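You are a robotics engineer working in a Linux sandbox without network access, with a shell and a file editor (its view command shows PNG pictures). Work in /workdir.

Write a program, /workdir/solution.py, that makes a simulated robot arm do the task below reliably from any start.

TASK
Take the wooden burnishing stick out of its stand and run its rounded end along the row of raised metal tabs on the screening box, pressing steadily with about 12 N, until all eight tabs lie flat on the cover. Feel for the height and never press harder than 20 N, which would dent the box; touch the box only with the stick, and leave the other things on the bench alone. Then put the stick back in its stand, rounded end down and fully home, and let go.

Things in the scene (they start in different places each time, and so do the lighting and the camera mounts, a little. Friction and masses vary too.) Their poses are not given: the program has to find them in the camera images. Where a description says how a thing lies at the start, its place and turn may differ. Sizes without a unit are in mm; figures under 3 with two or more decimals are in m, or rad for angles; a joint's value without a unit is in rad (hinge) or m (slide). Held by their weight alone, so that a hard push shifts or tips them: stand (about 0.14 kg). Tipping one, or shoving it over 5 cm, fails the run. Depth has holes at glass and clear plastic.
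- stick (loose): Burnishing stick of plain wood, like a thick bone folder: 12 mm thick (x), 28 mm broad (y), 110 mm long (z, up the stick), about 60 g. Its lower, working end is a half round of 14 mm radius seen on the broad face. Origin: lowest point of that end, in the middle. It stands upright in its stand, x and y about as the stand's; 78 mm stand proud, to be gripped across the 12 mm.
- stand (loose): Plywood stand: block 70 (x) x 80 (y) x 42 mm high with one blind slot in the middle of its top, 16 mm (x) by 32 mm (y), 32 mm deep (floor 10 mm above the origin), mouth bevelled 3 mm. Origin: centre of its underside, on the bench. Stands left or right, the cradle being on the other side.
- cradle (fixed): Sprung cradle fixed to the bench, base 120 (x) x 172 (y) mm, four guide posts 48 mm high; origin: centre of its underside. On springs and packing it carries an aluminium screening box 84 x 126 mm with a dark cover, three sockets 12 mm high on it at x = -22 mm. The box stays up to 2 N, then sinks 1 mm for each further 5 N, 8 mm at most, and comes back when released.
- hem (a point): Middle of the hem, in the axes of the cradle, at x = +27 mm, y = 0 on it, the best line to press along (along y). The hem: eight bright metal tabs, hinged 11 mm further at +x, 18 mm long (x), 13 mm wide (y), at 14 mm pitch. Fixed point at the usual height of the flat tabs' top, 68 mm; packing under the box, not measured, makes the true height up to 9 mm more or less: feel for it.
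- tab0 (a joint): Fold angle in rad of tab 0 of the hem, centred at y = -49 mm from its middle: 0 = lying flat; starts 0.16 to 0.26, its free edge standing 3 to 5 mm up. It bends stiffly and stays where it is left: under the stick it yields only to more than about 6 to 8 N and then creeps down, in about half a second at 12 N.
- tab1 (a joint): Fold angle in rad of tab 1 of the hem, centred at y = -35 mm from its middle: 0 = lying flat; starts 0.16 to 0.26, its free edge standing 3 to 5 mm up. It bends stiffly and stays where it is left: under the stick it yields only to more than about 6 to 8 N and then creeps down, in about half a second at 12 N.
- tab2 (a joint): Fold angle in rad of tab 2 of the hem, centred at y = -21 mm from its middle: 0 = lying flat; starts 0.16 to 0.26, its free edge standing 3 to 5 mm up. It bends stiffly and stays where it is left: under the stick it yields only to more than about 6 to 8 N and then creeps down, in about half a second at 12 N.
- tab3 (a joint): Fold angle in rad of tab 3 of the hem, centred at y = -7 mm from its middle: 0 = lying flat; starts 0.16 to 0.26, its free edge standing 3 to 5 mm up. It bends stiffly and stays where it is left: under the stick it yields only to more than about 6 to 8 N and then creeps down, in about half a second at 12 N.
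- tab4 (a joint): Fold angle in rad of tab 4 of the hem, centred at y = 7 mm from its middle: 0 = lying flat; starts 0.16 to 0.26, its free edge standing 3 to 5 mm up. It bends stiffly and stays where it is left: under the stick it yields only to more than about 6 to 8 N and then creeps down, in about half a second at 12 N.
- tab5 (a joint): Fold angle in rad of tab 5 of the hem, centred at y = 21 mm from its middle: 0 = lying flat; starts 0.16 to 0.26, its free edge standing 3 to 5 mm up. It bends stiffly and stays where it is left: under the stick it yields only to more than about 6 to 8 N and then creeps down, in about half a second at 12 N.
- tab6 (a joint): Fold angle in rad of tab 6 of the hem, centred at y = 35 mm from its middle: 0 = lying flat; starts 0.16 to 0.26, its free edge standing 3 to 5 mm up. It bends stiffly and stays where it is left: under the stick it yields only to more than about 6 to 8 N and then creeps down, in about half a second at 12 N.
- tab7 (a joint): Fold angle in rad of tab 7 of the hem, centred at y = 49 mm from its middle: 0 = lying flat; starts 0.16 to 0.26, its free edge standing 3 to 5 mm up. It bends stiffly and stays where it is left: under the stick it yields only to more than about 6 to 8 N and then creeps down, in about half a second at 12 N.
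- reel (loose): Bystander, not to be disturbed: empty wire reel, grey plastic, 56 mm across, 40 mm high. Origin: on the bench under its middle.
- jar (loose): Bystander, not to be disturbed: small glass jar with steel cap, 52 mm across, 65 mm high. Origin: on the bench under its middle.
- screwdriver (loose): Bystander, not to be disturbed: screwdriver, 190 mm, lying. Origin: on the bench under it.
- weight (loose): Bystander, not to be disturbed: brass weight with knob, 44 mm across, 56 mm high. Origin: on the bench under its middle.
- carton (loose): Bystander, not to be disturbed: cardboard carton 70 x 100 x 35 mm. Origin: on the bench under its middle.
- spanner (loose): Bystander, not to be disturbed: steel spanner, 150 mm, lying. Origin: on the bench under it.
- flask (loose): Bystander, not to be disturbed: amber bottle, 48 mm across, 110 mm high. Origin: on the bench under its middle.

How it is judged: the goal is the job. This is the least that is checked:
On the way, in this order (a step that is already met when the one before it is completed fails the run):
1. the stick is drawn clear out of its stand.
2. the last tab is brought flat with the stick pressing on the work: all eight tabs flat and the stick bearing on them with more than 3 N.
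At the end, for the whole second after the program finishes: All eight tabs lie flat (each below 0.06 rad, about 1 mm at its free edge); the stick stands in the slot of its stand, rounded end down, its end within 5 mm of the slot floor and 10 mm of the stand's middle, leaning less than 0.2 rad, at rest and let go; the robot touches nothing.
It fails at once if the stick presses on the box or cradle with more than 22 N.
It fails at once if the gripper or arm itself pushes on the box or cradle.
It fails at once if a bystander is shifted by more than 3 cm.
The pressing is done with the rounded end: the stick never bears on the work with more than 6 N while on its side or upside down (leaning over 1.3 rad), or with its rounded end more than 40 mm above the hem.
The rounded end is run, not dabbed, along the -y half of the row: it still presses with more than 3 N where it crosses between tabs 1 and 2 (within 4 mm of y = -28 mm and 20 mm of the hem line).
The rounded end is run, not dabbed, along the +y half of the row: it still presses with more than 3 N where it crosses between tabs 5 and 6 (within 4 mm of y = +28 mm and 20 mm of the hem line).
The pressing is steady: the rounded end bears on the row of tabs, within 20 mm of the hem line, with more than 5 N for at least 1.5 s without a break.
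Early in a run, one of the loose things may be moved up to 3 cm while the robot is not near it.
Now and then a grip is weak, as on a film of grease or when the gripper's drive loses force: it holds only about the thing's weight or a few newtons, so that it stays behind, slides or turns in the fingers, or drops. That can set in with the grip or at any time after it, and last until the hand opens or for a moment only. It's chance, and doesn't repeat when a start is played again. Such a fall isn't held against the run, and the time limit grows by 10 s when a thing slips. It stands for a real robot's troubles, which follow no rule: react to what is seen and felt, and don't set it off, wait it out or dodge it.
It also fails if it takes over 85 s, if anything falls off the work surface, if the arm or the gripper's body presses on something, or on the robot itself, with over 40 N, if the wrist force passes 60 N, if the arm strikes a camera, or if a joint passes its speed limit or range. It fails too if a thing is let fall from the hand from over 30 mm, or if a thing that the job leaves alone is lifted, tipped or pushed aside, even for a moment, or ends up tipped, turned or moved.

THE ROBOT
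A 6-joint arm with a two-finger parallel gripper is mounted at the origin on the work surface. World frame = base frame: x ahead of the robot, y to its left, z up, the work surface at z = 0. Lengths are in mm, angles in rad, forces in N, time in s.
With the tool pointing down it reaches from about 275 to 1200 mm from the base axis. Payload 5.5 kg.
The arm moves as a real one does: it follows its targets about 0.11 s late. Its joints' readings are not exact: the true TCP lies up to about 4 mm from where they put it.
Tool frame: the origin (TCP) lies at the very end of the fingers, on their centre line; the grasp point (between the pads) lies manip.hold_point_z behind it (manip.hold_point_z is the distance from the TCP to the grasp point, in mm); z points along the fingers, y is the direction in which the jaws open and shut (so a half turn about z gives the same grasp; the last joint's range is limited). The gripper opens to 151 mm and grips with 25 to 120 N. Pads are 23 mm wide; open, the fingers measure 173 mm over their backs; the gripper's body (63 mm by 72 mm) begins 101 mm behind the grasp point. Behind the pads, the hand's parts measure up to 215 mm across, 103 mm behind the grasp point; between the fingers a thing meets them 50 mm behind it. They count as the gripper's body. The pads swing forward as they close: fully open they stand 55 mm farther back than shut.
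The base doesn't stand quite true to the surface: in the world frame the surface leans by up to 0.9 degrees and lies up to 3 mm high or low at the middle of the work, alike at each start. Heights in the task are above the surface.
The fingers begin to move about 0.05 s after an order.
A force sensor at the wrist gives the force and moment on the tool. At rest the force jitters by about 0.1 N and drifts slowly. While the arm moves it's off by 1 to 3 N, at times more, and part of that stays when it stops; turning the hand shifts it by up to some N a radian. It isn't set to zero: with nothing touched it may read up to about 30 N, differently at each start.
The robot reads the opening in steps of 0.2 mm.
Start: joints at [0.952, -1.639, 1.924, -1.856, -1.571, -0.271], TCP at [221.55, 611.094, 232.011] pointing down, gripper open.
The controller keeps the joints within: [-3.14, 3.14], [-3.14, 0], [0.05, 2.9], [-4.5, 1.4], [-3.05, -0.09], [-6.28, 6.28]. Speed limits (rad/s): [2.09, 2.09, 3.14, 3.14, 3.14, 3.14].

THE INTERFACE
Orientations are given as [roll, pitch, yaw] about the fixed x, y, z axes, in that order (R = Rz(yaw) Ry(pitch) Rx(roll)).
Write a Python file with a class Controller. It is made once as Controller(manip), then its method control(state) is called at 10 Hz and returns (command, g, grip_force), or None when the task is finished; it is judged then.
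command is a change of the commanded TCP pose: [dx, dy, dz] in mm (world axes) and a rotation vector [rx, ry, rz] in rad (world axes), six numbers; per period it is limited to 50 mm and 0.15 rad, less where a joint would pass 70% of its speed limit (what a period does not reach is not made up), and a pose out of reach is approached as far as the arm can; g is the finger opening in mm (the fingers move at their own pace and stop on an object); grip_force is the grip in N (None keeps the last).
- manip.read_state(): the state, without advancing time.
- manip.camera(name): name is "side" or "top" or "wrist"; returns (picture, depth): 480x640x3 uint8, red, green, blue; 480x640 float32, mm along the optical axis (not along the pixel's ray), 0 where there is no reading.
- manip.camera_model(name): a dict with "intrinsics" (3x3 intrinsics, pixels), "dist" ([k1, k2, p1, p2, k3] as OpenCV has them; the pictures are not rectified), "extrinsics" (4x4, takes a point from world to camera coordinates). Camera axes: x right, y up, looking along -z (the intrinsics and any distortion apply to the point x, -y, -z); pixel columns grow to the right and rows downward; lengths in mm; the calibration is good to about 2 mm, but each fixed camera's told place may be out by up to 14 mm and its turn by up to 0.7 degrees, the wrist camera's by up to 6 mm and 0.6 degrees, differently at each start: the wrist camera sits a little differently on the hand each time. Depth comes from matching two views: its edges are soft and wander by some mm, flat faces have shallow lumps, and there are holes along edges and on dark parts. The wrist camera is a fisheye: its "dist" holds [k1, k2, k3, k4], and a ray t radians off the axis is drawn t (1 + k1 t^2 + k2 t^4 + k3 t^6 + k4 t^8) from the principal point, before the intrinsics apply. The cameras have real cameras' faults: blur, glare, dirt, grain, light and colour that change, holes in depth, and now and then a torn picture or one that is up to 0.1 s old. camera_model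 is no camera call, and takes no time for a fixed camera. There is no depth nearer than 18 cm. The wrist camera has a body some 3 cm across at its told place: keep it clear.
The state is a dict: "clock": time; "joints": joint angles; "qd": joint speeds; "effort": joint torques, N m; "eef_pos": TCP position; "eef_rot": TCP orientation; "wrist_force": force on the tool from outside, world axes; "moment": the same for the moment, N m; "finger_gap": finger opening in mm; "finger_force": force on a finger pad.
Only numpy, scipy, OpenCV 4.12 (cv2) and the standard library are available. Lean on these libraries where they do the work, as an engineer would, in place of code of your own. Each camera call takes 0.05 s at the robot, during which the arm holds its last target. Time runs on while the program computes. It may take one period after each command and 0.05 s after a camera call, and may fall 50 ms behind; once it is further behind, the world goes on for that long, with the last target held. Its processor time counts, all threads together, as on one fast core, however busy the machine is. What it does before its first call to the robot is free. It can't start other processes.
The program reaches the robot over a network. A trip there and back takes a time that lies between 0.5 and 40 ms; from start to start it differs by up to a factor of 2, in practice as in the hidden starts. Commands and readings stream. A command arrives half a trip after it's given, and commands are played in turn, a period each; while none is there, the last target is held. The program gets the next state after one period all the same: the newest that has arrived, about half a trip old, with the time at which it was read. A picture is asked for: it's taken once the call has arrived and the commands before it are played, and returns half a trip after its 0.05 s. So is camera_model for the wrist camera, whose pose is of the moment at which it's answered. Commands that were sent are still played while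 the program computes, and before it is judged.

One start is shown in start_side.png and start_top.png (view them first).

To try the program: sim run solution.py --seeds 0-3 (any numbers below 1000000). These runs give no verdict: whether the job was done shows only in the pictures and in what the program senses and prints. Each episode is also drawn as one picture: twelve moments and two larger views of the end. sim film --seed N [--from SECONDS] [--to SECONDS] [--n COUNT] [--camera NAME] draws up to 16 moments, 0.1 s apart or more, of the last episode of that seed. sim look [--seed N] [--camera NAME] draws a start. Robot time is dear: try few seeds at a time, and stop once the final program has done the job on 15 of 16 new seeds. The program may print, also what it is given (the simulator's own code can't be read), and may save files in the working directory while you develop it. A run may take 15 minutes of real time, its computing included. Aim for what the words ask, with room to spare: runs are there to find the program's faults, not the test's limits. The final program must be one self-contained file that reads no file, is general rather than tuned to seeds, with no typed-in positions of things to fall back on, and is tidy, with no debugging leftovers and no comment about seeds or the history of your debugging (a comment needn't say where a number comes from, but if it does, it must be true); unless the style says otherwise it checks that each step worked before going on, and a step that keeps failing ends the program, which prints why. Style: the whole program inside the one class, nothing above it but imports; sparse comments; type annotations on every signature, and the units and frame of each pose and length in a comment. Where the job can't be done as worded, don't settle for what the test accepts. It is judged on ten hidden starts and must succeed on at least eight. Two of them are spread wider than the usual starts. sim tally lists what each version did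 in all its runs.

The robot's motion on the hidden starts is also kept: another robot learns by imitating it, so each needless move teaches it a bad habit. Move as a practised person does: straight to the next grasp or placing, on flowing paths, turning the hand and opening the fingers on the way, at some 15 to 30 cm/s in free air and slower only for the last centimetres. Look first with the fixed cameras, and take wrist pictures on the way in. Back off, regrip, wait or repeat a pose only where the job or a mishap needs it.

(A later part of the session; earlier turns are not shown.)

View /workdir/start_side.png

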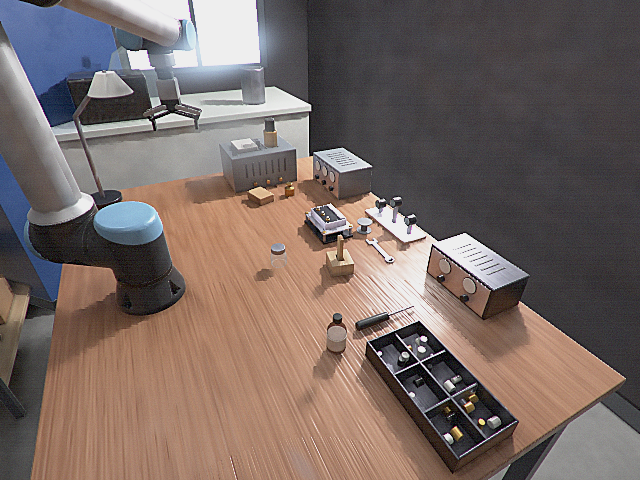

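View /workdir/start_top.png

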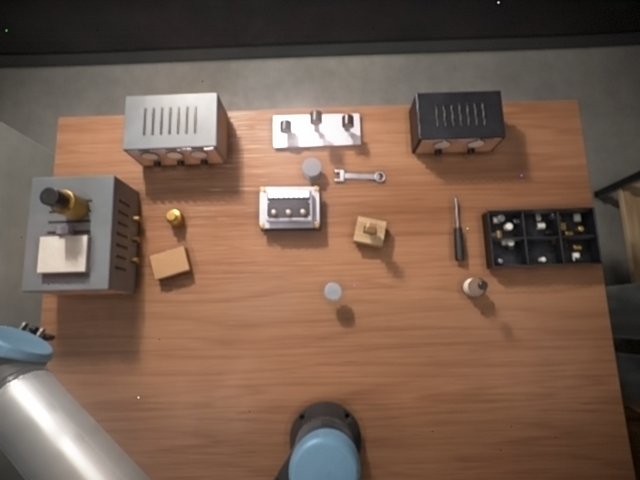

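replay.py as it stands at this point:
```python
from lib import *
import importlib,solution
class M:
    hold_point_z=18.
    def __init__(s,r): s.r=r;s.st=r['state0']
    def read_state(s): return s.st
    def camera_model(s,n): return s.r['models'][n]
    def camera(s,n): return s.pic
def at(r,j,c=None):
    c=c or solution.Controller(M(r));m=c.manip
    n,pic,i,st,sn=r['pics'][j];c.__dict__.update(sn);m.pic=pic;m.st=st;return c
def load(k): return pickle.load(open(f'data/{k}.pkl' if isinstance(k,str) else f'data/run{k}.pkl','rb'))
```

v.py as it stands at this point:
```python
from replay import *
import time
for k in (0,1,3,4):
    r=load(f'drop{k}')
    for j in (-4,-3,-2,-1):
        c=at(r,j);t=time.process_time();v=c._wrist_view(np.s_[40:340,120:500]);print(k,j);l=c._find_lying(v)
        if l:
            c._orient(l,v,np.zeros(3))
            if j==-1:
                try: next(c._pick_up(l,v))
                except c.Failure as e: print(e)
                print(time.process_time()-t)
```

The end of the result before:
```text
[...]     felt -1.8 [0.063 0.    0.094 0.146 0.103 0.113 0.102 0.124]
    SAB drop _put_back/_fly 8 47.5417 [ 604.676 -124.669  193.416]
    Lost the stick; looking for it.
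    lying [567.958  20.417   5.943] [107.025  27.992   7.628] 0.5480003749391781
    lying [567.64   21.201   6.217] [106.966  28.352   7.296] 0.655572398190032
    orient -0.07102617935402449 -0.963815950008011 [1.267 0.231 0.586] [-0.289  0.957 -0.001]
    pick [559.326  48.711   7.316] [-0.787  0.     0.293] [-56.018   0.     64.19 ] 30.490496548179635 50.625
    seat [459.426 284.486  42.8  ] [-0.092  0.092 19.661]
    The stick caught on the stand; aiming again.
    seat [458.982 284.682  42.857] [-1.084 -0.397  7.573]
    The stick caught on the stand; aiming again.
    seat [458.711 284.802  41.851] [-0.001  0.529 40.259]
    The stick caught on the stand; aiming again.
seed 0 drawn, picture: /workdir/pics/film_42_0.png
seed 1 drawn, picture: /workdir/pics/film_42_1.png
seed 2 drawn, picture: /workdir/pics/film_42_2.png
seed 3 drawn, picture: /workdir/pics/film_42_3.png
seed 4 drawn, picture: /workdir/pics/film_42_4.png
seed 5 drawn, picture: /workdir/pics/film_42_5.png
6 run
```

```bash
cd /workdir; for k in 1 2 3 4; do cp data/run$k.pkl data/res$k.pkl; done; for s in 2 3 4 5; do sed -n "/^seed $s: /,/key/p" last.txt | grep -A7 pick | grep -e pick -e hold -e seat|head -12; echo; done; cat > v.py <<'E'
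from replay import *
for k in (1,2,3,4):
    r=load(k);L=r['log'];F=np.array([l[0]['wrist_force'] for l in L]);F-=np.median(F[:40],0)
    for i,l in enumerate(L):
        if np.linalg.norm(F[max(i-1,0):i+3],axis=1).max()>15.5: print(k,l[0]['clock'],l[0]['eef_pos'],l[1],F[i],round(l[0]['finger_gap'],1),round(l[0]['finger_force']),l[3])
E
python3 v.py; sim film --seed 0 --from 15 --to 16.6 --n 4 --camera wrist;  sim film --seed 5 --from 54 --to 66 --n 6 --camera side
```

```text
    pick [635.96  -64.58    6.627] [-0.017  0.    -0.449] [ 55.  -0. -10.] 23.662832660127926 26.2667
    pick [ 474.824 -117.371   15.896] [0.78  0.    0.012] [51.069 -0.    47.926] 5.440635793829912 35.3917
    hold [ 0.254 -2.88  -0.038] 0.76 218
    hold [-4.53   0.898  0.379] 0.34 218
    hold [ 0.253 -2.88  -0.038] 0.76 218
    hold [-4.53   0.895  0.379] 0.34 218
    hold [ 0.253 -2.88  -0.038] 0.76 218
    hold [ 0.254 -2.88  -0.038] 0.76 218
    hold [-4.529  0.893  0.379] 0.34 218

    pick [514.848 -82.476   9.294] [-0.004  0.     0.018] [55.  0. -2.] 35.72959688018 9.1583
    pick [ 353.637 -231.902   19.164] [ 0.78  -0.    -0.003] [56.018  0.    64.19 ] 49.833501775305024 19.65
    hold [-6.403 -0.046 -0.006] 0.97 145
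    hold [-0.032 -0.761 -0.001] 0.95 147
    hold [-0.087 -0.047 -0.   ] 0.97 89
    seat [490.304 130.539   8.696] [-0.066  0.     3.515]

    pick [656.281 -68.802   7.646] [-0.611  0.     0.23 ] [-54.869   0.     43.68 ] 25.024857350920612 11.2
    hold [ 0.865 -4.849  0.001] 0.98 124
    hold [-0.285  0.579 -0.013] 0.97 116
    hold [-0.06   0.396 -0.019] 0.95 96
    seat [ 648.076 -201.551    9.371] [-0.083 -0.33  15.315]

    pick [559.326  48.711   7.316] [-0.787  0.     0.293] [-56.018   0.     64.19 ] 30.490496548179635 50.625
    hold [ 1.177 -5.048  0.012] 0.95 100
    hold [-0.05   0.515 -0.005] 0.99 87
    hold [-0.946  1.024 -0.021] 0.91 77
    seat [459.426 284.486  42.8  ] [-0.092  0.092 19.661]
    hold [ 0.793 -0.952  0.027] 0.98 81
    hold [-0.124  0.172 -0.015] 0.97 74

1 21.4167 [ 419.624 -169.035    8.155] [ 419.617 -169.018    7.721] [0.276 0.234 0.443] 26.1 0 _recover/_lay_aside/_pick_up/_grip
1 21.5167 [ 419.589 -168.977    7.513] [ 419.617 -169.018    8.221] [-0.01   0.21  -0.014] 23.4 0 _recover/_lay_aside/_pick_up/_grip
1 21.6167 [ 419.846 -169.183    7.873] [ 419.617 -169.018    8.221] [-1.92   4.992 20.778] 8.8 57 _recover/_lay_aside/_pick_up/_grip
1 21.7167 [ 420.182 -169.545    8.596] [ 419.617 -169.018   11.527] [ 0.687 -0.615  4.097] 6.0 105 _recover/_lay_aside/_travel
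2 39.25 [ 474.849 -117.362   16.709] [ 474.824 -117.371   16.196] [ 0.094 -0.147 -0.045] 26.1 0 _recover/_stand_up/_pick_up/_grip
2 39.35 [ 474.837 -117.347   16.068] [ 474.824 -117.371   16.696] [ 0.355 -0.261 -0.346] 24.6 0 _recover/_stand_up/_pick_up/_grip
2 39.45 [ 474.867 -117.34    16.168] [ 474.824 -117.371   16.696] [-0.22  -2.899 17.855] 9.8 42 _recover/_stand_up/_pick_up/_grip
2 39.55 [ 475.144 -117.632   16.799] [ 474.824 -117.371   17.518] [ 1.072 -0.97   3.545] 6.0 108 _recover/_stand_up/_travel
3 13.55 [514.887 -82.497   1.633] [514.848 -82.476   1.194] [-0.165  0.162 -0.064] 42.1 0 _recover/_lay_aside/_pick_up/_grip
3 13.65 [514.868 -82.496   1.014] [514.848 -82.476   1.694] [ 0.332  0.305 -0.455] 39.4 0 _recover/_lay_aside/_pick_up/_grip
3 13.75 [514.998 -82.574   1.344] [514.848 -82.476   1.694] [-17.155   9.03   45.507] 24.9 56 _recover/_lay_aside/_pick_up/_grip
3 13.85 [515.523 -82.778   2.367] [514.848 -82.476   4.639] [-6.907  3.398 20.34 ] 20.1 115 _recover/_lay_aside/_travel
3 13.95 [515.393 -82.755   2.493] [514.848 -82.476  13.207] [-0.237  0.214  4.199] 19.8 116 _recover/_lay_aside/_travel
3 17.55 [ 354.846 -202.49     5.247] [ 354.848 -202.488    3.638] [-0.219 -0.008 -0.756] 19.6 117 _recover/_lay_aside/_lower
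3 17.65 [ 354.841 -202.478    4.536] [ 354.848 -202.488    2.938] [ 0.198  0.002 -0.614] 19.6 117 _recover/_lay_aside/_lower
3 17.75 [ 355.099 -202.793    4.254] [ 354.848 -202.488    4.954] [-5.308  8.289 24.612] 19.6 120 _recover/_lay_aside/_lower
3 17.85 [ 355.416 -203.145    4.231] [ 354.848 -202.488    4.954] [-6.354 10.488 29.154] 19.6 121 _recover/_lay_aside
3 17.95 [ 355.03  -202.703    4.589] [ 354.848 -202.488    4.954] [-0.322  0.432 -0.59 ] 22.7 82 _recover/_lay_aside
3 24.6083 [ 353.674 -231.927   11.518] [ 353.637 -231.902   11.064] [-0.03   0.101  0.621] 42.1 0 _recover/_stand_up/_pick_up/_grip
3 24.7083 [ 353.676 -231.928   10.872] [ 353.637 -231.902   11.564] [-0.279 -0.311  0.773] 39.4 0 _recover/_stand_up/_pick_up/_grip
3 24.8083 [ 353.31  -232.045   11.378] [ 353.637 -231.902   11.564] [-9.838 -6.642 32.56 ] 24.9 52 _recover/_stand_up/_pick_up/_grip
3 24.9083 [ 353.457 -232.675   12.125] [ 353.637 -231.902   12.981] [-8.14  -5.096 22.892] 19.8 115 _recover/_stand_up/_travel
3 25.0083 [ 353.43  -232.612   12.167] [ 353.637 -231.902   14.398] [-6.914 -4.71  15.609] 19.6 115 _recover/_stand_up/_travel
3 25.1083 [ 353.568 -232.351   12.759] [ 353.637 -231.902   15.815] [-0.553 -0.429  0.509] 19.4 116 _recover/_stand_up/_travel
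4 15.075 [656.312 -68.79    6.292] [656.281 -68.802   4.646] [ 0.591 -0.262  0.529] 42.1 0 _recover/_stand_up/_pick_up/_lower
4 15.175 [656.357 -68.832   5.68 ] [656.281 -68.802   3.946] [0.131 0.201 3.102] 42.1 1 _recover/_stand_up/_pick_up/_lower
4 15.275 [656.52  -68.88    5.292] [656.281 -68.802   5.992] [-5.959  4.819 15.293] 42.1 7 _recover/_stand_up/_pick_up/_lower
4 15.375 [656.607 -68.958   5.172] [656.281 -68.802   6.492] [-10.207   8.352  22.015] 42.1 11 _recover/_stand_up/_pick_up/_grip
4 15.475 [656.327 -68.854   5.764] [656.281 -68.802   6.992] [-6.661  0.164  8.367] 39.4 4 _recover/_stand_up/_pick_up/_grip
4 15.575 [656.255 -69.274   6.933] [656.281 -68.802   6.992] [-13.978   6.99   27.396] 24.9 51 _recover/_stand_up/_pick_up/_grip
4 15.675 [656.723 -69.137   7.86 ] [656.281 -68.802   7.754] [-6.579  2.026 16.401] 19.4 117 _recover/_stand_up/_travel
4 15.775 [656.693 -69.131   7.905] [656.281 -68.802   8.516] [-5.142  1.414 13.453] 19.1 118 _recover/_stand_up/_travel
4 24.2417 [ 650.722 -202.265   86.214] [ 650.732 -202.301   83.673] [ 2.557 -0.332 -2.265] 18.9 117 _recover/_stand_up/_put_back/_seat
4 24.3417 [ 650.593 -202.268   85.318] [ 650.732 -202.301   85.318] [ 3.471 -0.472 13.38 ] 18.9 118 _recover/_stand_up/_put_back/_seat
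4 24.4417 [ 650.643 -202.302   85.218] [ 650.732 -202.301   85.318] [ 3.231 -0.111 15.573] 18.9 118 _recover/_stand_up/_put_back
4 24.625 [ 650.776 -202.316   85.577] [ 650.732 -202.301   85.318] [ 2.411 -0.252 -1.84 ] 22.0 85 _recover/_stand_up/_put_back
picture: /workdir/pics/part_0_0.png
picture: /workdir/pics/part_1_5.png
```

View /workdir/pics/part_0_0.png

View /workdir/pics/part_1_5.png

```bash
cd /workdir; cat > v.py <<'E'
from replay import *
a=[];b=[]
for k in (2,3,4):
    r=load(f'res{k}');js=[j for j,p in enumerate(r['pics']) if p[0]=='wrist' and p[4]['holding'] and abs(p[4]['tip'][0])>30]
    for j in (js[:1] if k==2 else js[:2]):
        c=at(r,j);v=c._wrist_view();print(k,j,c.stand,c.tip,c._tip_point(),c._angles(c.rot));c._see_stand(v)
        im=np.zeros((384,384,3),np.uint8)
        for p in v.tool[v.valid&(abs(v.tool[...,1])<3)]: cv2.circle(im,(int(192+p[0]*1.5),int(100+p[2]*1.5)),1,(255,255,0),-1)
        cv2.circle(im,(int(192+c.tip[0]*1.5),int(100+c.tip[2]*1.5)),3,(0,0,255),-1)
        a.append(cv2.resize(v.picture[:,:,::-1],(384,384)));b.append(im)
cv2.imwrite('a.png',np.vstack([np.hstack(a),np.hstack(b)]))
E
python3 v.py
```

View /workdir/a.png

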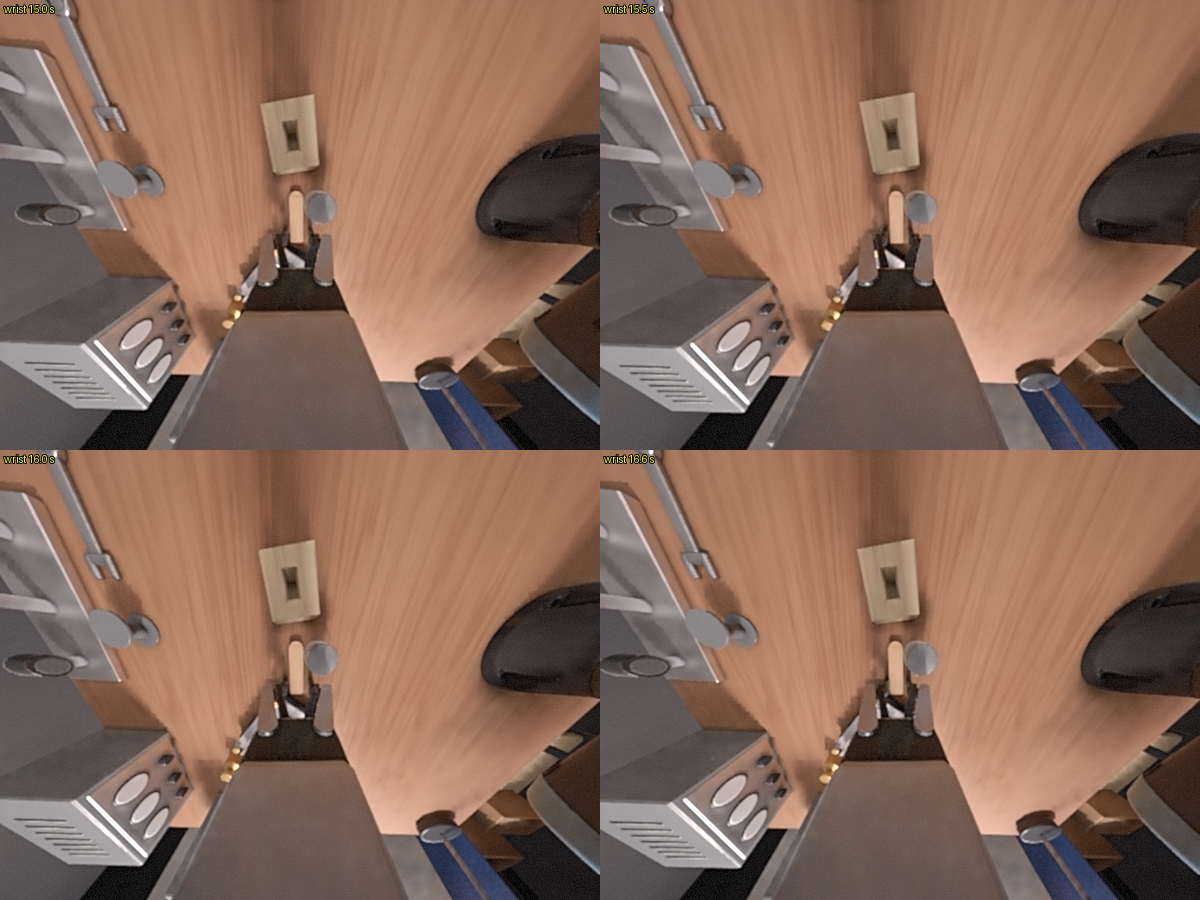

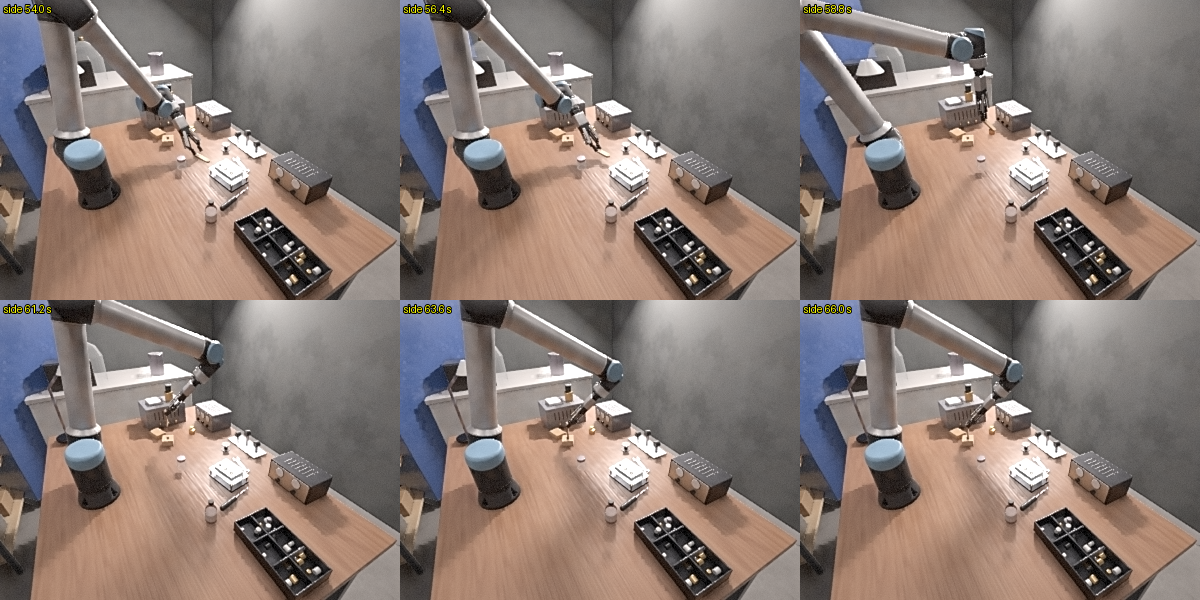

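```text
2 12 [ 603.291 -158.618   -0.376] [51.069 -0.    47.926] [ 603.291 -158.618  140.52 ] [-0.785  0.    -0.376]
stand [ 605.299 -157.615   -0.356] 0.009 6.0
3 9 [490.27  130.55   -0.322] [56.018  0.    64.19 ] [490.27  130.55  126.044] [-0.785  0.    -1.893]
stand [493.579 132.156  -0.298] 0.011 4.2
3 10 [490.27  130.55   -0.322] [60.084  0.    60.078] [490.27  130.55   71.927] [-0.779  0.    -1.893]
stand [492.808 131.928  -0.313] 0.013 3.1
4 9 [ 647.328 -201.34    -0.275] [-54.869   0.     43.68 ] [ 647.328 -201.34   146.097] [0.96  0.    1.295]
stand [ 635.328 -205.34    -0.275] inf 1.7
4 10 [ 647.328 -201.34    -0.275] [-59.242   0.     45.841] [ 647.328 -201.34    71.578] [0.958 0.    1.295]
stand [ 662.552 -161.029   -0.246] 0.0 0.3
```

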